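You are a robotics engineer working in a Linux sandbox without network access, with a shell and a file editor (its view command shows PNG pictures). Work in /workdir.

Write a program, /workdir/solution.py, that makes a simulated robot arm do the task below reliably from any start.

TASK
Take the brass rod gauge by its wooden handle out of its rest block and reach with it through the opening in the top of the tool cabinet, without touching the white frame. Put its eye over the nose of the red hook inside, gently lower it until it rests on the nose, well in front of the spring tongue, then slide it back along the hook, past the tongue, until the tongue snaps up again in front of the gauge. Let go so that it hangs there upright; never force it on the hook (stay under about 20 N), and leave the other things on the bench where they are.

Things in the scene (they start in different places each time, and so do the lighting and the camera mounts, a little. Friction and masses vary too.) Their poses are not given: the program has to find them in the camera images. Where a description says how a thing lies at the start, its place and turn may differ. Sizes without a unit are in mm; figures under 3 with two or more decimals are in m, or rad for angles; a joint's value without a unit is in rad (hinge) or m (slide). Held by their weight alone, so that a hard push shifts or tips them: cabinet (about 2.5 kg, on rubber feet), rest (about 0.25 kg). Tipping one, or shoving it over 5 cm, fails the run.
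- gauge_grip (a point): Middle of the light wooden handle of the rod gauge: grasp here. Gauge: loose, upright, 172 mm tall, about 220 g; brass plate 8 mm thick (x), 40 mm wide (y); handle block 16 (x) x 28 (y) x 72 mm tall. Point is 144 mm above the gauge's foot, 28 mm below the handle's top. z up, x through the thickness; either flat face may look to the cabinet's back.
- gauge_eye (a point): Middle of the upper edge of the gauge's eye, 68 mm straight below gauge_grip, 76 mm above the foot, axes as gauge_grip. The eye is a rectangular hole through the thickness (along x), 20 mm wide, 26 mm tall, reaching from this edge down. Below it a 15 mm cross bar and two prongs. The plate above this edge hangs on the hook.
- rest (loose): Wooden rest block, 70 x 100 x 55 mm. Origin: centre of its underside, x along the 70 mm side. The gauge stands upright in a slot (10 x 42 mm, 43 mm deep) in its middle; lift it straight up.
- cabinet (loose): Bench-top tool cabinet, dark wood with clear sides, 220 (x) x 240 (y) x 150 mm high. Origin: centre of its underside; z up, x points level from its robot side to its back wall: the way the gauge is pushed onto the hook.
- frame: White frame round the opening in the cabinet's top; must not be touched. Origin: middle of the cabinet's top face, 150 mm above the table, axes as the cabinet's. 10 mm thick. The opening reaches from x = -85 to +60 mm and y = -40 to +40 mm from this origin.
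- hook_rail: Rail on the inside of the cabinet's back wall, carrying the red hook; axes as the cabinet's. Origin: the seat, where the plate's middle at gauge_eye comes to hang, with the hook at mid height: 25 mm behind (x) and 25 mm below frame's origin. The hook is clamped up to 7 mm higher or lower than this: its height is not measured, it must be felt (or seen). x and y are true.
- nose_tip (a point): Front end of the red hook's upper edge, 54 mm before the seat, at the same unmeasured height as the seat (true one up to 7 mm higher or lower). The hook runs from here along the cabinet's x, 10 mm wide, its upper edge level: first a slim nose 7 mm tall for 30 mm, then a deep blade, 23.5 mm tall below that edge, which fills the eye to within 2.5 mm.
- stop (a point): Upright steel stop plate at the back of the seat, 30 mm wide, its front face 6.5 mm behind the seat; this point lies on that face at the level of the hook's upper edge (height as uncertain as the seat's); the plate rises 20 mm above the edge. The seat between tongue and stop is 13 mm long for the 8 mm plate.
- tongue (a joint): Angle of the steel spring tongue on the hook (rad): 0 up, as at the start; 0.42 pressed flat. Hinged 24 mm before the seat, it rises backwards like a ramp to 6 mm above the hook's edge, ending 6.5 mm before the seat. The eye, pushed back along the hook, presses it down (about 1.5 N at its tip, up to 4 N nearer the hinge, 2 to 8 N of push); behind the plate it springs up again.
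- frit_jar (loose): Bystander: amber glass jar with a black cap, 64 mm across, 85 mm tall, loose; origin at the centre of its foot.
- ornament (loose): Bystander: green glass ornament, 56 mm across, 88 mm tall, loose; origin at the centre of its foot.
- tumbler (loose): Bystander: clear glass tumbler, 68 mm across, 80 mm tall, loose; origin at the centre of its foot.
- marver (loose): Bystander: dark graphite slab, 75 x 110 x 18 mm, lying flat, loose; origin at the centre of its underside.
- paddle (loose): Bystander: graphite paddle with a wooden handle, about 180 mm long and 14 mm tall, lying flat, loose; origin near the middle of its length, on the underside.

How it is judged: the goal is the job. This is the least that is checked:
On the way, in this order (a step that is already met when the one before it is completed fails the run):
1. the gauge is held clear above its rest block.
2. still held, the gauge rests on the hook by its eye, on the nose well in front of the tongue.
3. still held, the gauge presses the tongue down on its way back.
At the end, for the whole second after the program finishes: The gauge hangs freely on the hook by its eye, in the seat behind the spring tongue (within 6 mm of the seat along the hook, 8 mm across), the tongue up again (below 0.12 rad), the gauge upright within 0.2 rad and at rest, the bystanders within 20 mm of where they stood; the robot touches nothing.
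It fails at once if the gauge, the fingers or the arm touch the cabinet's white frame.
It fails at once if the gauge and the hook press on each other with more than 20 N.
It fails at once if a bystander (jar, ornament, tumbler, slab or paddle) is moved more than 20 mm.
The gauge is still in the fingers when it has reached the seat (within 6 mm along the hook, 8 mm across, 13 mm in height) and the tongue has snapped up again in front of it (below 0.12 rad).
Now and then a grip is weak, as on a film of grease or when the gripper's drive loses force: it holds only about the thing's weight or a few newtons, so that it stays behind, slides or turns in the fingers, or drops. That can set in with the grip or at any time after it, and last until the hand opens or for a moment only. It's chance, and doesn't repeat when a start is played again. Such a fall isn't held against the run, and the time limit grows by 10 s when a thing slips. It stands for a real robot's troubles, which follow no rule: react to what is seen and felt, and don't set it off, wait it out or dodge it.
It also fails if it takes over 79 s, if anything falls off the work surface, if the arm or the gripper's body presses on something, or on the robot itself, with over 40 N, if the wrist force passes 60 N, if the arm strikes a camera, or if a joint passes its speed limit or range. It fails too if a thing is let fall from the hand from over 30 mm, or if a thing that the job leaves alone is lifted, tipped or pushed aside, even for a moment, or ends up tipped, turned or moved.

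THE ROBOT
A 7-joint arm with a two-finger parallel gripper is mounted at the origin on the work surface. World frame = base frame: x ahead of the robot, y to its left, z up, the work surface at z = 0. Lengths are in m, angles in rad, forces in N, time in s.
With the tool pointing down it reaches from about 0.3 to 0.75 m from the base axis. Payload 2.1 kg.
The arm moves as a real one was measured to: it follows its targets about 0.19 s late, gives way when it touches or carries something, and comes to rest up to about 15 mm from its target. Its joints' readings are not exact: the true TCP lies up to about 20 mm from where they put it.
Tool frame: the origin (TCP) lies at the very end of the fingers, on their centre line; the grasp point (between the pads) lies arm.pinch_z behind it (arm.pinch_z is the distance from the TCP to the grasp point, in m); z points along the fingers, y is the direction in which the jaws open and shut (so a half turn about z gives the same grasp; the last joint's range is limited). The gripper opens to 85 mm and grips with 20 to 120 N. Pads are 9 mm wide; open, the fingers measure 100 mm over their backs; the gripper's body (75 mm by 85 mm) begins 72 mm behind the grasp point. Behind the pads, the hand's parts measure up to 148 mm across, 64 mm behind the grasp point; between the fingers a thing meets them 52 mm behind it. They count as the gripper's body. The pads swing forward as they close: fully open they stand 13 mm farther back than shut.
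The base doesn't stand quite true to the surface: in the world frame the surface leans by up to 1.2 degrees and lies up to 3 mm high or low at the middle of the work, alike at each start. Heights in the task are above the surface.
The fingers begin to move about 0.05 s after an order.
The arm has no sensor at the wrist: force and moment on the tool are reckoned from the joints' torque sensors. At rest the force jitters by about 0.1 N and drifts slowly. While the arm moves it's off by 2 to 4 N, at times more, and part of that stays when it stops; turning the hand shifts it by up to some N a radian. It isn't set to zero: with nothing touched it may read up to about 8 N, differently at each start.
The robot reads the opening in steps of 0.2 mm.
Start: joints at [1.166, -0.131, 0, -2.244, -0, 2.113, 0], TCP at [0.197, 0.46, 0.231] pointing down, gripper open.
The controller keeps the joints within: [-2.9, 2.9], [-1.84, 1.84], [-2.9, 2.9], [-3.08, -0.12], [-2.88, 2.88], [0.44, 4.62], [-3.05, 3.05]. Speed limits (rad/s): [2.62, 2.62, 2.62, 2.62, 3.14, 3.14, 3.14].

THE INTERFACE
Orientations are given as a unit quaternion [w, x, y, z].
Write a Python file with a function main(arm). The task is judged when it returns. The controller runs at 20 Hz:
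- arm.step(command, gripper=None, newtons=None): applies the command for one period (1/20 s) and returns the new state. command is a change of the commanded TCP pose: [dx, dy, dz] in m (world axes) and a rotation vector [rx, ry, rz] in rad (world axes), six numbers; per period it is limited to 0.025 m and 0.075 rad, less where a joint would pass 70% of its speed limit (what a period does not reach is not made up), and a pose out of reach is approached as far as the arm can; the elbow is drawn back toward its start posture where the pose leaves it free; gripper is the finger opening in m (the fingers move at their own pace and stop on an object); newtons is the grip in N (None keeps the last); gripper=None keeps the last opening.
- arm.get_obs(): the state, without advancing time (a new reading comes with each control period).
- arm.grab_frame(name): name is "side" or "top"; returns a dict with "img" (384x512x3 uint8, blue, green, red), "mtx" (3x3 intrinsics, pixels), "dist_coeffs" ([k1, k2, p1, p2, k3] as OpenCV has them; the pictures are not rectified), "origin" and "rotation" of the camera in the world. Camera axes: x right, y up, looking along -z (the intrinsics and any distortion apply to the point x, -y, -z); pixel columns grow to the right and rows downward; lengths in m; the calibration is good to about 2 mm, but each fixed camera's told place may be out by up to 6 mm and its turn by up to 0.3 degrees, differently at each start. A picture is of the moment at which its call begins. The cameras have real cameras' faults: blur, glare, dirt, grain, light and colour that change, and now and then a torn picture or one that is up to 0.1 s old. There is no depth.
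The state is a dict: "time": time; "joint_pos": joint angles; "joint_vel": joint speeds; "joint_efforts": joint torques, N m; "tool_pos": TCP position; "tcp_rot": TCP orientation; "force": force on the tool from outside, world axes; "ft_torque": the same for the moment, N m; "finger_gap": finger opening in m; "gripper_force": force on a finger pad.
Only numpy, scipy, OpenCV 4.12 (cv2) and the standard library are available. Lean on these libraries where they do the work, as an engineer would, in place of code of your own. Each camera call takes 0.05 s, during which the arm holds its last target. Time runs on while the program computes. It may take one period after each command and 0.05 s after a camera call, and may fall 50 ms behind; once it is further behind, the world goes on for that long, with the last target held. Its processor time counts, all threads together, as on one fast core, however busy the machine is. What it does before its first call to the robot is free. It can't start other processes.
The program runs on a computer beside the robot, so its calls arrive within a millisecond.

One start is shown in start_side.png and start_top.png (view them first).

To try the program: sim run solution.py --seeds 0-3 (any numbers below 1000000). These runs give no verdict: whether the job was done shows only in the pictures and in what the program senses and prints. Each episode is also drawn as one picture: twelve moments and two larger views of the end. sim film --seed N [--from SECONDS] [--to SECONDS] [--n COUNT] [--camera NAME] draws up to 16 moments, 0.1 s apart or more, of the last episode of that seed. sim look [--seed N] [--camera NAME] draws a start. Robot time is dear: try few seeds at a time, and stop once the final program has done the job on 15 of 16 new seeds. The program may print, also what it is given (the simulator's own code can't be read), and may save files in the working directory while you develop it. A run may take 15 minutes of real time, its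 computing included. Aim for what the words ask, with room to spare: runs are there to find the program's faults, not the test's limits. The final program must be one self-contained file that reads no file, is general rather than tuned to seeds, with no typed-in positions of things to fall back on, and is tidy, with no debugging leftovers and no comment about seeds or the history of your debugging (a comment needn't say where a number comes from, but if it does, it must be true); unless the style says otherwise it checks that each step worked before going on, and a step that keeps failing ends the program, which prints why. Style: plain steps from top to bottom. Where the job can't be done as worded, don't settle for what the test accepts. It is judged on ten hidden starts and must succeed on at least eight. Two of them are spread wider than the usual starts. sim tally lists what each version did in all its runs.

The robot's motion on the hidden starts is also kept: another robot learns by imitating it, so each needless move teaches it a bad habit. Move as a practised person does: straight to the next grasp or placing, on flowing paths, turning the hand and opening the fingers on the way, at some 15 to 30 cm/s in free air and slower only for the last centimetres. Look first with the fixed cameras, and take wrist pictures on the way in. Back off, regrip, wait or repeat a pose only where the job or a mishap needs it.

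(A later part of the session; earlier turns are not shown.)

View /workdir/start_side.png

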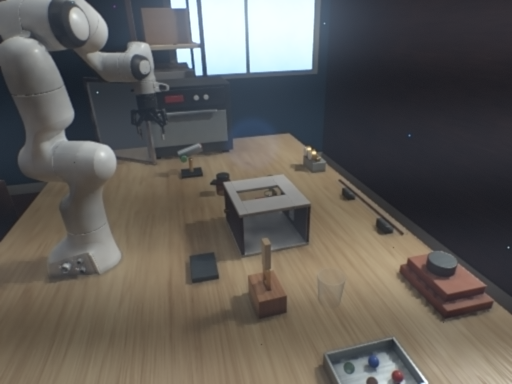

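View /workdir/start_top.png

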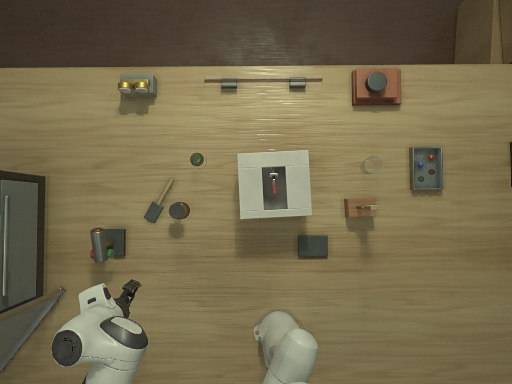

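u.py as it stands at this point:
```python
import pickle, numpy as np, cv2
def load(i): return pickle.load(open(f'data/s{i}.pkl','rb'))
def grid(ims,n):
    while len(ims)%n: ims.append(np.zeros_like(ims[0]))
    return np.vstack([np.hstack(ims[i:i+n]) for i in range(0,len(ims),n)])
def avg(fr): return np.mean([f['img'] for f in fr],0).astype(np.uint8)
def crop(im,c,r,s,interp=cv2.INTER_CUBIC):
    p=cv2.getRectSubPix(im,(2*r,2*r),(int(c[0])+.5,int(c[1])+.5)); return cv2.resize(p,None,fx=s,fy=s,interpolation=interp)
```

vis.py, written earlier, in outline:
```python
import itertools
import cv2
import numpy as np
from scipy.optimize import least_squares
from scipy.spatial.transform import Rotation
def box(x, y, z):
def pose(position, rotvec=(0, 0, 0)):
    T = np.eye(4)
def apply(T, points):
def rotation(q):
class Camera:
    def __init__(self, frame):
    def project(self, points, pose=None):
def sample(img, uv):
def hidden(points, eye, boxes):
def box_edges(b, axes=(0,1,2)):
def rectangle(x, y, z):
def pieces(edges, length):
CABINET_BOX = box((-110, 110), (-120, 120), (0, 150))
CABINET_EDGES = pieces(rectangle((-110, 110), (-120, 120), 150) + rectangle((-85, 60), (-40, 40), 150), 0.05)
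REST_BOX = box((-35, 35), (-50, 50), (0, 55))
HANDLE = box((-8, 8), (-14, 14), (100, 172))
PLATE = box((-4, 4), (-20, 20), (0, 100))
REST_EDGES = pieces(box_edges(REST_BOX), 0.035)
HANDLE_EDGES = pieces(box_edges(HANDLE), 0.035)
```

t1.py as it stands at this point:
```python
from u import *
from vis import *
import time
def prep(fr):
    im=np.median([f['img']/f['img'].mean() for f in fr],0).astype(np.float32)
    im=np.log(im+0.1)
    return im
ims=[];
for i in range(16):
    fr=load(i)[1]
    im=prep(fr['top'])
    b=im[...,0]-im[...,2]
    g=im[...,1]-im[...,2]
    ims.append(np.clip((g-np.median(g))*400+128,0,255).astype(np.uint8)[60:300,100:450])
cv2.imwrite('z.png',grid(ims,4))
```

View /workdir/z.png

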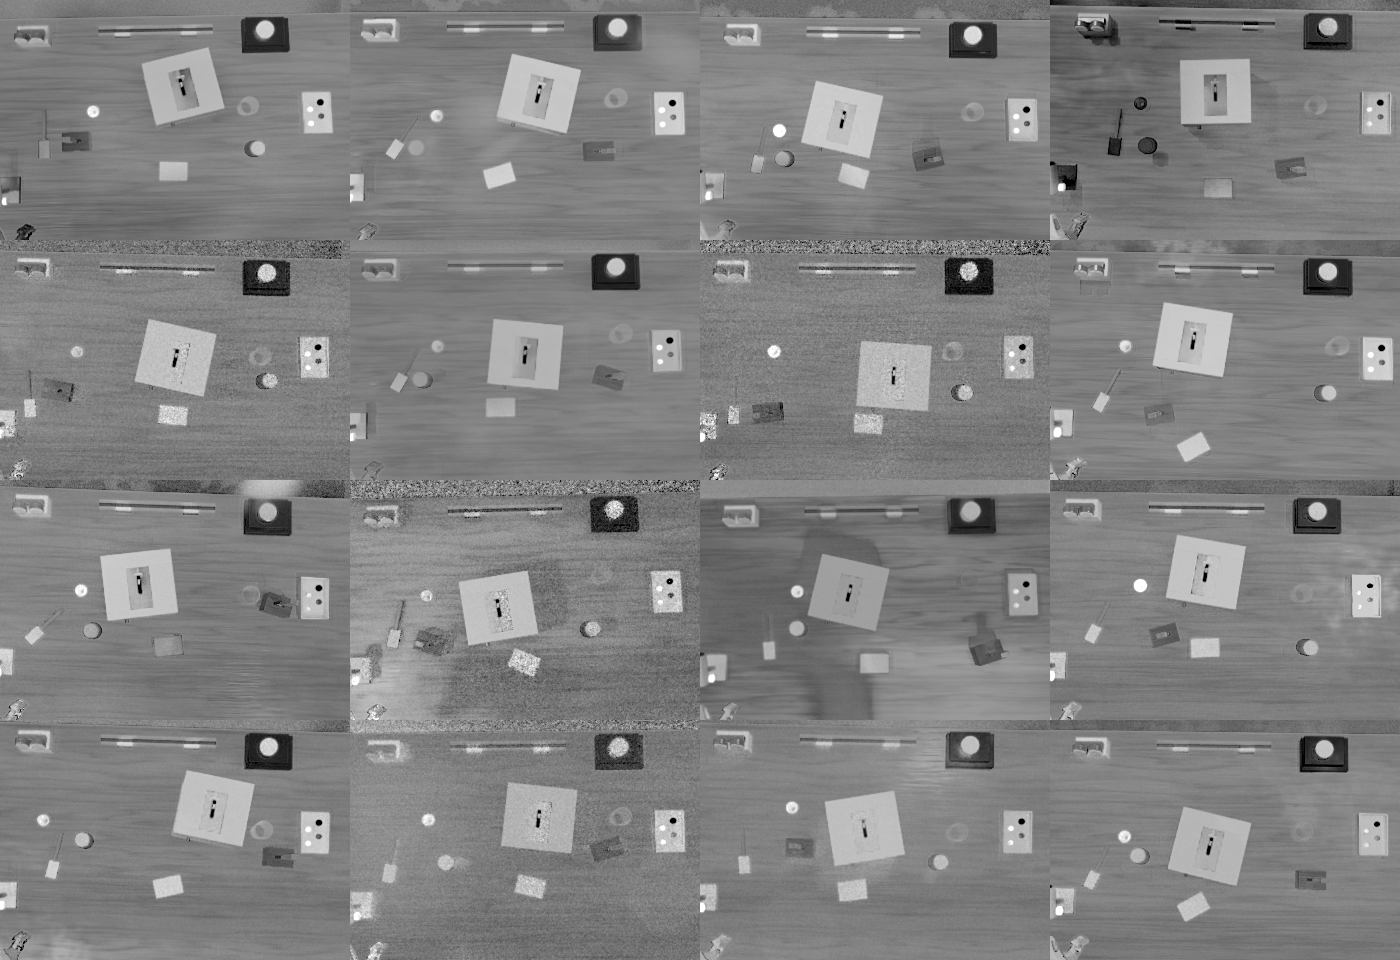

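```bash
cd /workdir; cat >> vis.py <<'E'

def merge(frames):
    """Median of a burst of pictures, scaled to the same exposure."""
    imgs = [f["img"].astype(np.float32) for f in frames]
    level = np.median([i.mean() for i in imgs])
    return np.median([i * (level / i.mean()) for i in imgs], 0).astype(np.float32)

CELL = 0.004
def plan_view(img, cam, height):
    x, y = np.arange(0.15, 0.92, CELL), np.arange(-0.66, 0.66, CELL)
    grid = np.stack(np.meshgrid(x, y, [height], indexing="ij"), -1)[:, :, 0]
    return sample(img, cam.project(grid)), grid

def matches(view, grid, paint, radius, yaws, count):
    """Best places (x, y, yaw) of a flat pattern in a plan view."""
    n = round(radius / CELL)
    u, v = np.mgrid[-n:n + 1, -n:n + 1] * CELL * 1000
    maps = []
    for yaw in yaws:
        c, s = np.cos(yaw), np.sin(yaw)
        pattern = cv2.GaussianBlur(paint(c * u + s * v, c * v - s * u).astype(np.float32), (0, 0), 0.8)
        maps.append(cv2.matchTemplate(view, pattern, cv2.TM_CCOEFF_NORMED))
    best, turn = np.max(maps, 0), np.argmax(maps, 0)
    centres = grid[n:-n, n:-n]
    best[np.linalg.norm(centres[..., :2], axis=-1) > 0.78] = -1
    out = []
    for _ in range(count):
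        i = np.unravel_index(best.argmax(), best.shape)
        out.append((np.array([*centres[i][:2], yaws[turn[i]]]), best[i]))
        best[np.linalg.norm(centres - centres[i], axis=-1) < 0.06] = -1
    return out

def paint_cabinet(x, y):
    return (abs(x) < 110) & (abs(y) < 120) & ~((x > -85) & (x < 60) & (abs(y) < 40))
def paint_rest(x, y):
    return (abs(x) < 37) & (abs(y) < 54) & ~((abs(x) < 8) & (abs(y) < 20))
E
cat > t1.py <<'E'
from u import *
from vis import *
import time
np.set_printoptions(precision=3,suppress=True)
for i in range(16):
    fr=load(i)[1]
    t=time.time()
    im=merge(fr['top']); cam=Camera(fr['top'][0])
    v,g=plan_view(im,cam,.15)
    c=matches(np.log(v[...,0]+20),g,paint_cabinet,.15,np.radians(np.arange(-60,61,4)),2)
    v,g=plan_view(im,cam,.045)
    L=np.log(cv2.GaussianBlur(v,(0,0),.7)+20)
    r=matches(L[...,2]-1.25*L[...,1],g,paint_rest,.065,np.radians(np.arange(-90,90,6)),3)
    print(i,c,r,time.time()-t)
E
python3 t1.py | sed 's/np.float32//g;s/array//g'
```

```text
0 [(([ 0.682, -0.028,  0.209]), (0.95142514)), (([ 0.714, -0.184,  0.209]), (0.5328132))] [(([0.502, 0.36 , 0.   ]), (0.80607456)), (([ 0.714, -0.04 , -1.361]), (0.7277077)), (([ 0.738, -0.208, -1.361]), (0.6160548))] 0.127000093460083
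1 [(([ 0.662, -0.06 , -0.279]), (0.907088)), (([ 0.63 , -0.216, -0.14 ]), (0.5055763))] [(([ 0.466, -0.284,  0.   ]), (0.74396425)), (([ 0.69 , -0.076,  1.361]), (0.69379205)), (([ 0.63 , -0.064,  1.361]), (0.61531234))] 0.10780167579650879
2 [(([ 0.574,  0.116, -0.209]), (0.8890048)), (([ 0.55 , -0.036, -0.14 ]), (0.53108937))] [(([ 0.45 ,  0.336, -1.571]), (0.677662)), (([0.598, 0.124, 1.361]), (0.6337593)), (([ 0.454, -0.18 , -1.571]), (0.625727))] 0.09868931770324707
3 [(([0.654, 0.048, 0.07 ]), (0.8637017)), (([ 0.662, -0.112,  0.07 ]), (0.5327488))] [(([ 0.682,  0.044, -1.571]), (0.7749124)), (([ 0.386, -0.244,  0.209]), (0.7106629)), (([ 0.622,  0.04 , -1.571]), (0.6931315))] 0.10617804527282715
4 [(([ 0.582, -0.012, -0.209]), (0.8835806)), (([ 0.614,  0.14 , -0.209]), (0.46589378))] [(([ 0.458,  0.388, -0.209]), (0.73032564)), (([0.31 , 0.548, 1.257]), (0.6255079)), (([ 0.602, -0.04 ,  1.361]), (0.6131595))] 0.10245847702026367
5 [(([ 0.578, -0.012, -0.14 ]), (0.89969116)), (([ 0.602,  0.14 , -0.209]), (0.52664524))] [(([0.398, 0.064, 0.   ]), (0.7931008)), (([0.23 , 0.188, 0.   ]), (0.7438241)), (([ 0.598, -0.028,  1.466]), (0.72906256))] 0.10132932662963867
6 [(([ 0.522, -0.08 , -0.07 ]), (0.878228)), (([ 0.53,  0.08, -0.07]), (0.4482454))] [(([0.386, 0.368, 0.   ]), (0.7713989)), (([ 0.25 , -0.324,  0.   ]), (0.61098874)), (([ 0.534, -0.096, -1.571]), (0.6077203))] 0.10627555847167969
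7 [(([ 0.634,  0.124, -0.14 ]), (0.8659845)), (([ 0.614, -0.032, -0.14 ]), (0.5121617))] [(([0.662, 0.132, 1.361]), (0.71831316)), (([0.602, 0.14 , 1.361]), (0.6029156)), (([ 0.342, -0.16 ,  0.   ]), (0.5992296))] 0.10280823707580566
8 [(([0.618, 0.104, 0.14 ]), (0.8688367)), (([ 0.65 , -0.052,  0.209]), (0.44484156))] [(([ 0.406, -0.004,  0.105]), (0.83219147)), (([ 0.574, -0.396, -0.314]), (0.7659975)), (([ 0.646,  0.108, -1.571]), (0.6973245))] 0.09756040573120117
9 [(([0.55 , 0.088, 0.14 ]), (0.86948234)), (([ 0.462, -0.236, -0.489]), (0.40596068))] [(([0.438, 0.316, 0.   ]), (0.7575951)), (([0.722, 0.084, 0.105]), (0.62086266)), (([ 0.658, -0.108, -1.571]), (0.61806995))] 0.10325455665588379
10 [(([ 0.594,  0.096, -0.209]), (0.8962386)), (([ 0.642,  0.248, -0.349]), (0.51210266))] [(([ 0.626, -0.14 ,  0.   ]), (0.6751121)), (([ 0.382, -0.412,  0.314]), (0.6522974)), (([ 0.754,  0.024, -0.314]), (0.648649))] 0.09232640266418457
11 [(([ 0.666,  0.056, -0.14 ]), (0.8543861)), (([ 0.65 , -0.096, -0.07 ]), (0.45665452))] [(([0.446, 0.212, 0.209]), (0.88079447)), (([ 0.238, -0.428,  0.   ]), (0.6419867)), (([0.698, 0.068, 1.361]), (0.60473895))] 0.1078791618347168
12 [(([ 0.662, -0.148, -0.209]), (0.92036235)), (([ 0.658, -0.296,  0.07 ]), (0.53398776))] [(([ 0.502, -0.408,  0.   ]), (0.7581943)), (([ 0.634, -0.164,  1.361]), (0.66292727)), (([ 0.35 ,  0.132, -0.105]), (0.6453729))] 0.10448765754699707
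13 [(([ 0.646, -0.052, -0.14 ]), (0.89225864)), (([ 0.666,  0.108, -0.14 ]), (0.5055496))] [(([ 0.538, -0.308,  0.209]), (0.6975371)), (([ 0.67 , -0.072,  1.466]), (0.6497839)), (([ 0.61 , -0.064,  1.361]), (0.60029787))] 0.1077420711517334
14 [(([0.59 , 0.028, 0.209]), (0.836477)), (([ 0.626, -0.124,  0.279]), (0.47848466))] [(([ 0.314, -0.124,  0.   ]), (0.74587595)), (([ 0.31 , -0.184,  0.   ]), (0.6886508)), (([0.31, 0.52, 0.  ]), (0.66573346))] 0.09932255744934082
15 [(([ 0.538,  0.064, -0.209]), (0.8986368)), (([ 0.502, -0.088, -0.209]), (0.47326484))] [(([ 0.418, -0.3  ,  0.   ]), (0.7380112)), (([0.558, 0.064, 1.361]), (0.6845012)), (([ 0.382,  0.068, -0.209]), (0.6337721))] 0.1119527816772461
```

```bash
cd /workdir; python3 - <<'E'
s=open('vis.py').read()
s=s[:s.index('def matches')]
s+='''
def matches(view, grid, paint, radius, yaws, count, avoid=None):
    """Best places (x, y, yaw) of a flat pattern in a plan view."""
    n = round(radius / CELL)
    u, v = np.mgrid[-n:n + 1, -n:n + 1] * CELL * 1000
    maps = []
    for yaw in yaws:
        c, s = np.cos(yaw), np.sin(yaw)
        pattern = cv2.GaussianBlur(paint(c * u + s * v, c * v - s * u).astype(np.float32), (0, 0), 0.8)
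        maps.append(cv2.matchTemplate(view, pattern, cv2.TM_CCOEFF)*
                    np.maximum(cv2.matchTemplate(view, pattern, cv2.TM_CCOEFF_NORMED),0)**2)
    best, turn = np.max(maps, 0), np.argmax(maps, 0)
    centres = grid[n:-n, n:-n, :2]
    best[np.linalg.norm(centres, axis=-1) > 0.80] = -1
    if avoid is not None:
        best[np.linalg.norm(centres - avoid, axis=-1) < 0.15] = -1
    out = []
    for _ in range(count):
        i = np.unravel_index(best.argmax(), best.shape)
        out.append(np.array([*centres[i], yaws[turn[i]]]))
        best[np.linalg.norm(centres - centres[i], axis=-1) < 0.06] = -1
    return out

def paint_cabinet(x, y):
    return (abs(x) < 110) & (abs(y) < 120) & ~((x > -85) & (x < 60) & (abs(y) < 40))
def paint_rest(x, y):
    return (abs(x) < 37) & (abs(y) < 54)

# unknowns and their spreads
SPREAD = dict(cabinet=[0.05, 0.05, 0.3], rest=[0.05, 0.05, 0.3], lean=[0.003,0.003], table=[0.002, 0.012, 0.012],
              top=[0.003] * 3 + [0.003] * 3, side=[0.003] * 3 + [0.003] * 3, bloom=[0.3,0.3])
SIGMA = np.concatenate(list(SPREAD.values()))
ends = np.cumsum([len(v) for v in SPREAD.values()])
AT = {k: slice(e - len(v), e) for (k, v), e in zip(SPREAD.items(), ends)}
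NAMES=("top","side")

class Scene:
    def __init__(self, cams):
        self.cams = cams
        self.x = np.zeros(len(SIGMA))
    def table(self, x):
        h, rx, ry = x[AT["table"]]
        return pose((0.5, 0, h), (rx, ry, 0)) @ pose((-0.5, 0, 0))
    def thing(self, name, x):
        if name=="gauge":
            return self.thing("rest",x)@pose((0,0,0.012),(*x[AT["lean"]],0))
        px, py, yaw = x[AT[name]]
        return self.table(x) @ pose((px, py, 0), (0, 0, yaw))
    def eye(self, cam, x):
        e = x[AT[cam]]
        return self.cams[cam].pose @ pose(e[:3], e[3:])
    def project(self, cam, points, x):
        return self.cams[cam].project(points, self.eye(cam, x))
    def visible(self, cam, name, x):
        edges = EDGES[name]
        pts = apply(self.thing(name, x), edges).reshape(-1, 3)
        eye = self.eye(cam, x)[:3, 3]
        out = np.zeros(len(pts), bool)
        for other, boxes in SOLIDS.items():
            inv = np.linalg.inv(self.thing(other, x))
            out |= hidden(apply(inv, pts), apply(inv, eye), boxes)
        edges=edges[~out.reshape(-1, 5).any(1)]
        uv=self.project(cam,apply(self.thing(name,x),edges),x)
        return edges[np.linalg.norm(uv[:,0]-uv[:,-1],axis=-1)>2]

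EDGES = dict(cabinet=CABINET_EDGES, rest=REST_EDGES, gauge=HANDLE_EDGES)
SOLIDS = dict(cabinet=[CABINET_BOX], rest=[REST_BOX], gauge=[HANDLE, PLATE])

def slopes(img, uv, reach):
    """Colour gradient across each edge piece, at half-pixel offsets up to reach."""
    n = normals(uv)
    offsets = np.arange(-reach - 0.5, reach + 0.6, 0.5)
    profile = sample(img, uv[:, None] + offsets[:, None, None] * n[:, None, None]).mean(2)
    return profile[:, 2:] - profile[:, :-2], offsets[1:-1], n

def strength(g):
    grey = g.mean(-1, keepdims=True)
    return np.sqrt(grey[..., 0] ** 2 + 3 * ((g - grey) ** 2).sum(-1))

def best_shift(img, uv, reach):
    """Shift in the picture that lays most edge pieces on edges; and its score."""
    g, offsets, n = slopes(img, uv, np.ceil(1.5*reach))
    s = strength(g)
    s = s/(s+15)
    shifts = np.mgrid[-reach:reach + 0.1:0.5, -reach:reach + 0.1:0.5].reshape(2, -1).T
    score = np.mean([np.interp(shifts @ ni, offsets, si) for ni, si in zip(n, s)], 0)
    return shifts[score.argmax()], score.max()

def find_edges(img, uv, reach):
    g, offsets, n = slopes(img, uv, reach + 0.5)
    s = strength(g)
    inner = s[:, 1:-1]
    peak = (inner >= s[:, :-2]) & (inner > s[:, 2:])
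    k = (inner * peak * np.exp(-0.5 * (offsets[1:-1] / reach*1.5) ** 2)).argmax(1)
    i = np.arange(len(k))
    a, b, c = s[i, k], s[i, k + 1], s[i, k + 2]
    d = offsets[k + 1] + 0.25 * (a - c) / np.minimum(a - 2 * b + c, -1e-6)
    ok = peak[i, k] & (b > 3)
    return uv.mean(1) + np.where(ok,d,0)[:, None] * n, n, ok / np.hypot(0.2, 3 / (b+1e-6)), np.tanh(g[i,k+1].mean(-1)/10)

def fit(scene, imgs, names, reaches, shifts={}):
    start = scene.x.copy()
    prior = np.zeros(len(SIGMA))
    for reach in reaches:
        for name in ("cabinet","rest"): prior[AT[name]] = scene.x[AT[name]]
        seen = []
        for cam in NAMES:
            for name in names:
                e = scene.visible(cam, name, scene.x)
                if len(e):
                    uv = scene.project(cam, apply(scene.thing(name, scene.x), e), scene.x) + shifts.get((cam,name),0)
                    seen.append((cam, name, e.mean(1), *find_edges(imgs[cam], uv, reach)))
        shifts = {}
        def errors(x):
            return np.concatenate([w * (((scene.project(cam, apply(scene.thing(name, x), p), x) - at) * n).sum(1)-sign*x[AT["bloom"]][NAMES.index(cam)])
                                   for cam, name, p, at, n, w,sign in seen])
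        r0=errors(scene.x)
        J=np.array([(errors(scene.x+d)-r0)/1e-5 for d in np.eye(len(SIGMA))*1e-5]).T
        dx=np.zeros(len(SIGMA)); w=np.ones(len(r0))
        for _ in range(8):
            H=J.T@(J*w[:,None])+np.diag(SIGMA**-2.)
            dx=-np.linalg.solve(H,J.T@(w*r0)+(scene.x-prior)/SIGMA**2)
            w=1/(1+((r0+J@dx)/1.5)**2)
        scene.x=scene.x+dx
    scene.cov=np.linalg.inv(H); scene.seen=seen
    return w

def survey(frames):
    imgs = {n: merge(frames[n]) for n in NAMES}
    scene = Scene({n: Camera(frames[n][0]) for n in NAMES})
    view, grid = plan_view(imgs["top"], scene.cams["top"], 0.15)
    scene.x[AT["cabinet"]] = matches(np.log(view[..., 0] + 20), grid, paint_cabinet, 0.15, np.radians(np.arange(-60, 61, 4)), 1)[0]
    def shift(cam,names,reach):
        uv=np.concatenate([scene.project(cam, apply(scene.thing(n, scene.x), scene.visible(cam,n,scene.x)), scene.x) for n in names])
        return best_shift(imgs[cam],uv,reach) if len(uv) else (np.zeros(2),0)
    fit(scene, imgs, ["cabinet"], [3, 2, 1.5], {(c,"cabinet"):shift(c,["cabinet"],r)[0] for c,r in zip(NAMES,(2,8))})
    view, grid = plan_view(imgs["top"], scene.cams["top"], 0.045)
    L = np.log(cv2.GaussianBlur(view, (0, 0), 0.7) + 20)
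    cands = matches(L[..., 2] - 1.25 * L[..., 1], grid, paint_rest, 0.065, np.radians(np.arange(-90, 90, 6)), 4, scene.x[AT["cabinet"]][:2])
    res=[]
    for c in cands:
        scene.x[AT["rest"]]=c
        sh={cam:shift(cam,["rest","gauge"],r) for cam,r in zip(NAMES,(3,5))}
        res.append((sum(v[1] for v in sh.values()),c,sh))
    scene.res=res
    _,c,sh=max(res,key=lambda r:r[0])
    scene.x[AT["rest"]]=c
    w=fit(scene, imgs, ["cabinet","rest","gauge"], [2.5, 2, 1.5,1.5], {(cam,n):sh[cam][0] for cam in NAMES for n in ("rest","gauge")})
    scene.w=w
    return scene, imgs
'''
open('vis.py','w').write(s)
E
cat > t1.py <<'E'
from u import *
from vis import *
import time
np.set_printoptions(precision=3,suppress=True,linewidth=200)
L=[]
for i in range(16):
    fr=load(i)[1]
    t=time.time()
    sc,imgs=survey(fr); x=sc.x
    print(i,'%.2f'%(time.time()-t),x[:6],(x[6:-2]*1000).round(1),x[-2:],np.array([r[0] for r in sc.res]),sc.w.mean().round(2))
    for cam in NAMES:
        c=sc.project(cam,apply(sc.thing('rest',x),np.array([0,0,.08])),x); r=24 if cam=='top' else 48; s=240//r//2*1 ; s=120/r
        im=crop(imgs[cam].clip(0,255).astype(np.uint8),c,r,s)
        for n in ('rest','gauge'):
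            for uv in sc.project(cam,apply(sc.thing(n,x),sc.visible(cam,n,x)),x):
                p=((uv-c.astype(int)+r-.5)*s-.5)
                cv2.line(im,tuple((p[0]*16).astype(int)),tuple((p[-1]*16).astype(int)),(0,255,0),1,cv2.LINE_AA,4)
        L.append(im)
cv2.imwrite('z.png',grid(L,8))
print(np.sqrt(np.diag(sc.cov))*1000)
E
python3 t1.py
```

View /workdir/z.png

```text
0 0.27 [ 0.681 -0.038  0.217  0.504  0.357  0.044] [-0.3  2.3 -1.1 -6.5  0.7  3.5  1.7 -2.3 -0.2  3.7  6.9  1.1 -2.   3.3  1.  -5.6 -1.4] [0.055 0.307] [1.108 0.724 0.374 0.408] 0.72
1 0.25 [ 0.657 -0.061 -0.242  0.46  -0.29   0.023] [-1.5  0.3  0.9 -9.3 17.1  1.5  0.8  1.7 -0.8 -0.2 -0.7  0.3 -0.4  1.6 -0.5  1.7 -0.8] [0.045 0.2  ] [1.112 0.417 0.674 0.462] 0.78
2 0.24 [ 0.574  0.118 -0.211  0.447 -0.178 -1.633] [-2.2 -2.1 -0.8 -4.7 21.3  0.5 -0.7 -2.3  1.6 -0.3 -2.5 -0.6  0.4  0.6 -0.9  1.8  0.6] [0.059 0.075] [0.652 0.64  0.589 0.532] 0.82
3 0.25 [ 0.651  0.049  0.043  0.339  0.602 -0.833] [  0.   -2.    0.  -19.5   8.1  -0.3  -1.7   0.9  -0.8  -1.9  -2.1  -1.6  -0.4  -1.    1.    1.5  -2.1] [0.111 0.363] [0.646 0.642 0.562 0.449] 0.82
4 0.24 [ 0.58  -0.008 -0.203  0.459  0.393 -0.137] [-0.2  0.7  0.9  4.8 17.3 -0.2  0.6  1.4 -0.4 -2.4 -0.2  0.5  0.6  0.3 -2.7  1.5 -1.1] [0.094 0.223] [1.014 0.673 0.49  0.51 ] 0.77
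5 0.25 [ 0.577 -0.017 -0.107  0.498 -0.337 -0.316] [  0.6   0.5   1.1 -14.2  10.8   2.9   0.7  -1.2   1.7   1.8  -3.8   0.2   2.2   4.2  -2.9   3.2   3.1] [-0.017  0.537] [0.862 0.722 0.404 0.547] 0.73
6 0.24 [ 0.521 -0.075 -0.062  0.385  0.38   0.128] [  0.3   0.1   0.3 -13.5  12.6  -2.5  -0.4   0.2   1.5  -3.    1.8   0.    1.5  -2.1  -1.2  -1.7  -0.5] [0.05  0.225] [0.926 0.423 0.649 0.36 ] 0.8
7 0.24 [ 0.63   0.123 -0.135  0.652 -0.039  1.476] [ 2.1 -0.1  0.5 -5.5 17.5 -0.3  1.  -1.3 -1.  -0.1  1.1  1.2  2.1  1.1 -1.8  0.7 -1.3] [0.085 0.604] [0.584 0.418 0.597 0.355] 0.86
8 0.24 [ 0.613  0.091  0.143  0.571 -0.407 -0.29 ] [-1.4  3.5  1.2  2.4 16.6  6.5  1.7 -1.5 -2.3  8.6 -0.4  0.2  1.   7.9  0.4  1.1 -1. ] [0.068 0.219] [0.769 0.363 0.765 0.265] 0.75
9 0.24 [ 0.542  0.085  0.136  0.425  0.312 -0.106] [ 0.7  3.3  1.1 -7.4 15.9  1.   3.6  1.2 -2.5  0.5  0.2  3.3  0.3  1.9 -0.5  3.3  0.5] [0.047 0.266] [0.904 0.787 0.557 0.688] 0.79
10 0.23 [ 0.596  0.097 -0.232  0.382 -0.419  0.316] [  0.5  -0.6   1.6 -11.9  13.7   0.   -2.6   0.5   1.1   0.2  -2.4  -2.6   3.3   1.1  -2.    0.2  -1.2] [0.075 0.201] [0.564 1.049 0.406 0.457] 0.79
11 0.24 [ 0.661  0.054 -0.157  0.444  0.202  0.282] [ 0.1  1.5  0.2 11.2 10.4  2.2  2.  -0.7 -1.2  2.7 -1.9  1.5 -0.1  2.8 -0.2  3.3  1.1] [-0.001  0.172] [0.919 0.568 0.416 0.624] 0.79
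12 0.25 [ 0.662 -0.146 -0.18   0.501 -0.414 -0.054] [ 0.1  0.6  0.7 -9.  11.1 -1.8 -0.3 -1.3  0.4 -1.2 -2.   0.1  3.3 -0.4 -2.   2.   0.5] [0.041 0.128] [0.814 0.432 0.456 0.386] 0.83
13 0.25 [ 0.639 -0.052 -0.12   0.535 -0.316  0.283] [-0.9  1.   1.7 -9.7 14.   0.4  0.8  2.3 -2.1  0.1 -0.7  0.5  1.1  1.1 -0.3  2.1 -1.6] [0.014 0.191] [0.815 0.38  0.664 0.451] 0.85
14 0.24 [ 0.589  0.026  0.186  0.52   0.261 -0.015] [ -0.9  -0.4   0.1 -10.9  10.4   1.7  -0.7   0.7   0.4   0.9  -3.1  -1.1  -1.1   1.1   1.2   2.    0.3] [0.058 0.219] [0.575 0.525 0.913 0.387] 0.89
15 0.23 [ 0.536  0.06  -0.227  0.424 -0.312 -0.03 ] [-0.3  0.8  0.5 -0.9  9.5  1.1 -0.3 -1.1 -0.8  4.  -1.5 -0.5  1.5  1.9  1.5  1.1 -0.4] [0.074 0.019] [0.648 0.797 0.597 0.405] 0.77
[ 3.125  2.927  3.013  2.9    2.893  6.017  2.684  2.445  1.596  2.666  3.799  2.587  2.568  1.945  2.361  2.285  2.078  2.567  2.312  2.467  2.189  2.123  2.607 42.215 42.125]
```

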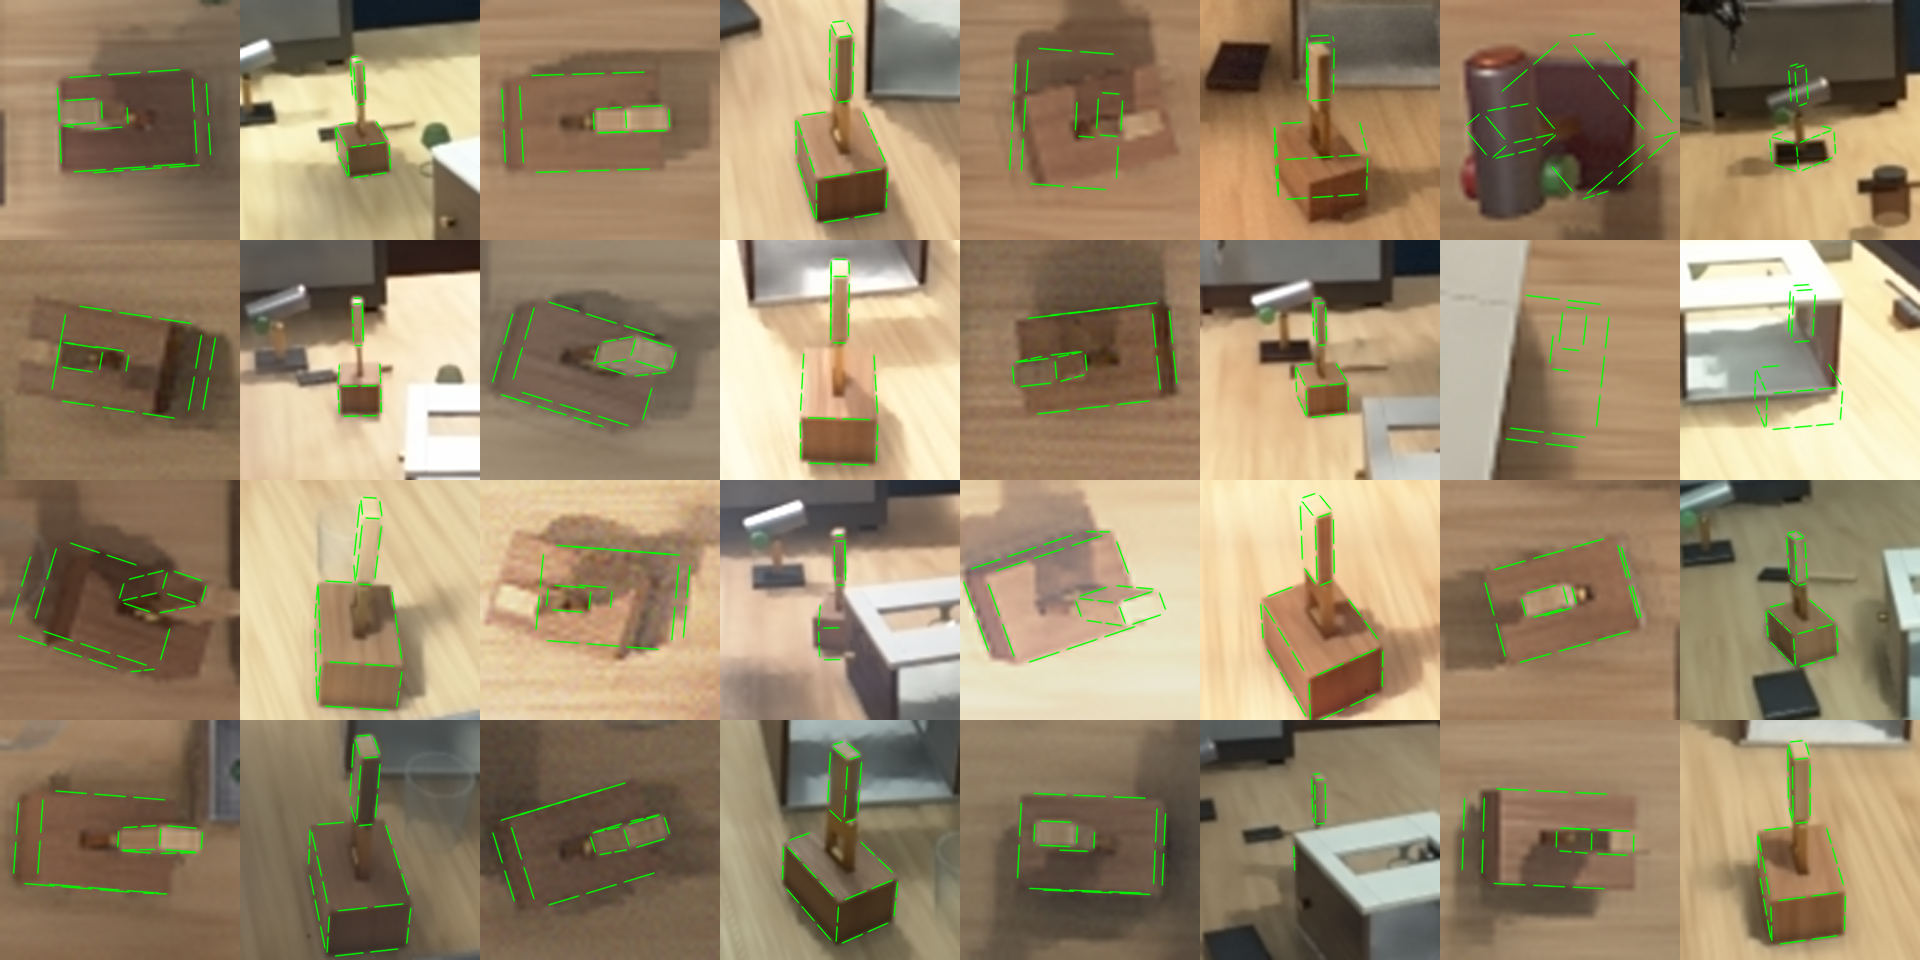

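```bash
cd /workdir; python3 - <<'E'
s=open('vis.py').read()
s=s[:s.index('def survey')]
s+='''
def corners(b):
    return np.array(list(itertools.product(*b.T)))

def silhouette(outlines, corner, size):
    """How much of each pixel of a window the convex outlines cover."""
    big = np.zeros((size[1] * 4, size[0] * 4), np.uint8)
    for uv in outlines:
        cv2.fillConvexPoly(big, cv2.convexHull(np.int32(((uv - corner + 0.5) * 4 - 0.5) * 16)), 255, cv2.LINE_8, 4)
    return cv2.resize(big, tuple(size), interpolation=cv2.INTER_AREA).astype(np.float32) / 255

def redness(img):
    L = np.log(cv2.GaussianBlur(img, (0, 0), 0.7) + 20)
    return L[..., 2] - 1.2 * L[..., 1]

def place_rest(scene, imgs, guess):
    """Best place and turn of the rest with its gauge near a guess, and its score."""
    x = scene.x.copy()
    shifts = np.mgrid[-0.027:0.028:0.0015, -0.027:0.028:0.0015].reshape(2, -1).T
    yaws=np.radians(np.arange(-90, 90, 7.5))
    total=np.zeros((2,len(yaws),len(shifts)))
    for ci,(cam,r,m) in enumerate((("top",22,9),("side",34,14))):
        x[AT["rest"]] = *guess[:2], 0
        c=apply(scene.thing("rest",x),np.array([0,0,0.04]))
        mid=scene.project(cam,c,x)
        duv=scene.project(cam,c+np.pad(shifts,((0,0),(0,1))),x)-mid
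        corner=np.round(mid)-r
        size=(2*r+1,2*r+1)
        win=cv2.getRectSubPix(imgs["red"+cam],(2*(r+m)+1,)*2,tuple(np.round(mid)))
        for k,yaw in enumerate(yaws):
            x[AT["rest"]][2]=yaw
            S=lambda n,b: silhouette([scene.project(cam,apply(scene.thing(n,x),corners(b)),x)],corner,size)
            block=S("rest",REST_BOX)
            t=block*(1-S("gauge",HANDLE))
            mask=cv2.dilate(block,np.ones((9,9)))>0.5
            t=cv2.GaussianBlur(t,(0,0),0.8)
            ncc=cv2.matchTemplate(win,t,cv2.TM_CCOEFF_NORMED,mask=mask.astype(np.uint8))
            total[ci,k]=sample(ncc,(duv+m)[None])[0,:,0]
        if cam=="side":
            inv=np.linalg.inv(scene.thing("cabinet",x))
            pts=apply(scene.thing("rest",x),corners(REST_BOX))
            share=1-hidden(apply(inv,pts),apply(inv,scene.eye(cam,x)[:3,3]),[CABINET_BOX]).mean()
    w=0.7*share**3
    score=(total[0]+w*total[1])/(1+w)
    k,j=np.unravel_index(score.argmax(),score.shape)
    return score[k,j],np.array([*(guess[:2]+shifts[j]),yaws[k]]),total[:,k,j]

def survey(frames):
    imgs = {n: merge(frames[n]) for n in NAMES}
    for n in NAMES: imgs["red"+n]=redness(imgs[n])
    scene = Scene({n: Camera(frames[n][0]) for n in NAMES})
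    view, grid = plan_view(imgs["top"], scene.cams["top"], 0.15)
    scene.x[AT["cabinet"]] = matches(np.log(view[..., 0] + 20), grid, paint_cabinet, 0.15, np.radians(np.arange(-60, 61, 4)), 1)[0]
    def shift(cam,names,reach):
        uv=np.concatenate([scene.project(cam, apply(scene.thing(n, scene.x), scene.visible(cam,n,scene.x)), scene.x) for n in names])
        return best_shift(imgs[cam],uv,reach) if len(uv) else (np.zeros(2),0)
    fit(scene, imgs, ["cabinet"], [3, 2, 1.5], {(c,"cabinet"):shift(c,["cabinet"],r)[0] for c,r in zip(NAMES,(2,8))})
    view, grid = plan_view(imgs["redtop"], scene.cams["top"], 0.045)
    view=view[...,0].copy()
    inside=(abs(apply(np.linalg.inv(scene.thing("cabinet",scene.x)),grid)[...,:2])<(0.135,0.145)).all(-1)
    view[inside]=np.median(view)
    view=np.maximum(view,np.median(view)-0.05)
    cands = matches(view, grid, paint_rest, 0.075, np.radians(np.arange(-90, 90, 15)), 4, scene.x[AT["cabinet"]][:2])
    res=[place_rest(scene,imgs,c) for c in cands]
    scene.res=res
    scene.x[AT["rest"]]=max(res,key=lambda r:r[0])[1]
    scene.w=fit(scene, imgs, ["cabinet","rest","gauge"], [2, 1.5,1.5], {(cam,n):shift(cam,["rest","gauge"],r)[0] for cam,r in zip(NAMES,(1,2)) for n in ("rest","gauge")})
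    return scene, imgs
'''
open('vis.py','w').write(s)
E
sed -i 's/np.array(\[r\[0\] for r in sc.res\])/np.array([r[0] for r in sc.res]),max(sc.res,key=lambda r:r[0])[1:]/' t1.py; python3 t1.py | sed 's/array//g'
```

View /workdir/z.png

```text
0 0.61 [ 0.68  -0.038  0.217  0.504  0.357  0.044] [-0.3  2.4 -1.1 -6.6  0.9  3.6  1.8 -2.3 -0.1  3.7  6.9  1.1 -2.   3.3  1.  -5.6 -1.3] [0.055 0.306] [0.881 0.542 0.51  0.506] (([0.505, 0.36 , 0.   ]), ([0.905, 0.847])) 0.71
1 0.62 [ 0.657 -0.061 -0.242  0.46  -0.29   0.024] [-1.5  0.5  0.9 -9.1 17.4  1.5  0.7  1.7 -0.9 -0.2 -0.9  0.3 -0.3  1.6 -0.5  1.8 -0.8] [0.048 0.203] [0.79  0.451 0.506 0.194] (([ 0.463, -0.287,  0.   ]), ([0.878, 0.663])) 0.78
2 0.60 [ 0.576  0.12  -0.209  0.445 -0.198  0.262] [-1.2 -0.9 -0.6 -5.8 19.5 -0.2 -1.3 -1.3  2.7 -1.1 -4.9 -1.1  0.1 -0.4 -0.4  3.1  2.1] [0.02 0.09] [0.745 0.612 0.438 0.546] (([ 0.444, -0.2  ,  0.262]), ([0.774, 0.703])) 0.81
3 0.62 [ 0.65   0.049  0.041  0.389 -0.239  0.155] [  0.2   1.8   0.9 -15.7  13.9  -0.6  -0.2   2.7   0.5  -1.1  -0.1  -0.1  -0.2  -0.9   1.1   0.1  -0.3] [0.037 0.282] [0.586 0.591 0.488 0.845] (([ 0.388, -0.24 ,  0.131]), ([0.908, 0.755])) 0.79
4 0.61 [ 0.58  -0.009 -0.203  0.461  0.406 -0.133] [-0.3  1.2  1.4 -3.4 12.6 -0.3  0.4  2.4 -0.8 -2.  -0.6  0.2  0.7  0.2 -1.7  1.6 -1. ] [0.024 0.218] [0.712 0.422 0.588 0.518] (([ 0.461,  0.411, -0.131]), ([0.674, 0.765])) 0.81
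5 0.60 [ 0.577 -0.016 -0.107  0.498 -0.337 -0.312] [  0.6   0.9   1.1 -13.7  11.4   2.9   0.6  -1.1   1.7   1.7  -3.7   0.1   2.1   4.2  -2.9   3.1   2.9] [-0.017  0.53 ] [0.797 0.465 0.565 0.437] (([ 0.497, -0.339, -0.262]), ([0.906, 0.641])) 0.71
6 0.61 [ 0.521 -0.075 -0.062  0.385  0.379  0.128] [  0.2   0.3   0.3 -13.6  12.8  -2.4  -0.4   0.2   1.6  -3.    1.6   0.    1.4  -2.   -1.2  -1.5  -0.4] [0.048 0.222] [0.763 0.401 0.453 0.467] (([0.385, 0.379, 0.131]), ([0.828, 0.669])) 0.8
7 0.58 [ 0.63   0.12  -0.135  0.371  0.242  0.209] [  0.3   2.2   0.5 -11.   11.9   1.2   1.1  -1.7  -1.3   0.4   0.6   1.    1.8   2.5  -2.3   1.1  -1. ] [0.057 0.441] [0.752 0.418 0.434 0.444] (([0.37 , 0.245, 0.131]), ([0.715, 0.805])) 0.79
8 0.62 [ 0.617  0.102  0.143  0.569 -0.416 -0.284] [  2.2   4.1   1.  -14.9  13.    1.6   0.2   2.3  -0.1   1.   -2.3  -0.3  -0.6   1.5   1.2   2.1   0.3] [0.016 0.409] [0.825 0.565 0.532 0.484] (([ 0.571, -0.415, -0.262]), ([0.795, 0.868])) 0.75
9 0.60 [ 0.542  0.085  0.135  0.426  0.346 -0.329] [-0.2  0.6  1.1 -9.  10.9  0.1  3.4  1.  -3.3  0.7  1.4  3.2  0.8  1.1  0.3  2.4 -0.5] [0.051 0.275] [0.573 0.415 0.35  0.515] (([ 0.428,  0.343, -0.262]), ([0.583, 0.467])) 0.84
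10 0.60 [ 0.596  0.097 -0.232  0.382 -0.419  0.316] [  0.5  -0.4   1.7 -11.8  14.    0.1  -2.6   0.6   1.1   0.2  -2.3  -2.6   3.2   1.1  -2.    0.1  -1.2] [0.072 0.199] [0.718 0.541 0.482 0.51 ] (([ 0.384, -0.419,  0.393]), ([0.732, 0.698])) 0.78
11 0.60 [ 0.661  0.054 -0.157  0.444  0.202  0.283] [ 0.1  1.4  0.3 11.2 10.5  2.2  2.  -0.7 -1.2  2.7 -1.9  1.4 -0.1  2.8 -0.2  3.3  1.1] [-0.001  0.173] [0.867 0.542 0.528 0.328] (([0.443, 0.208, 0.262]), ([0.883, 0.844])) 0.79
12 0.61 [ 0.662 -0.146 -0.179  0.501 -0.414 -0.054] [ 0.1  0.6  0.7 -9.  11.1 -1.8 -0.3 -1.2  0.4 -1.2 -1.9  0.1  3.2 -0.4 -2.   2.   0.5] [0.041 0.127] [0.848 0.415 0.387 0.484] (([ 0.501, -0.414,  0.   ]), ([0.873, 0.812])) 0.83
13 0.58 [ 0.639 -0.052 -0.12   0.535 -0.316  0.283] [-1.   0.9  1.7 -9.6 14.2  0.4  0.7  2.2 -2.2  0.1 -0.7  0.5  1.1  1.1 -0.3  2.1 -1.6] [0.015 0.192] [0.772 0.408 0.332 0.296] (([ 0.535, -0.315,  0.262]), ([0.872, 0.63 ])) 0.85
14 0.59 [ 0.589  0.026  0.186  0.52   0.26  -0.015] [ -0.8  -0.4   0.1 -11.2  10.5   1.7  -0.7   0.7   0.4   1.   -3.1  -1.1  -1.    1.2   1.2   2.    0.3] [0.057 0.225] [0.748 0.53  0.566 0.596] (([0.518, 0.263, 0.   ]), ([0.808, 0.063])) 0.89
15 0.65 [ 0.536  0.065 -0.228  0.423 -0.315 -0.027] [  2.9   0.7   0.5 -11.5  10.9  -0.4   0.5   1.7   0.   -0.6   1.9   0.5  -0.5  -0.6   1.2  -1.1  -0.7] [0.041 0.18 ] [0.774 0.528 0.523 0.364] (([ 0.422, -0.315,  0.   ]), ([0.751, 0.806])) 0.81
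[ 3.13   2.907  2.977  2.896  2.881  6.26   2.438  2.429  1.582  2.601  3.779  2.561  2.566  1.892  2.366  2.246  2.057  2.564  2.286  2.457  2.15   2.111  2.608 37.69  40.354]
```

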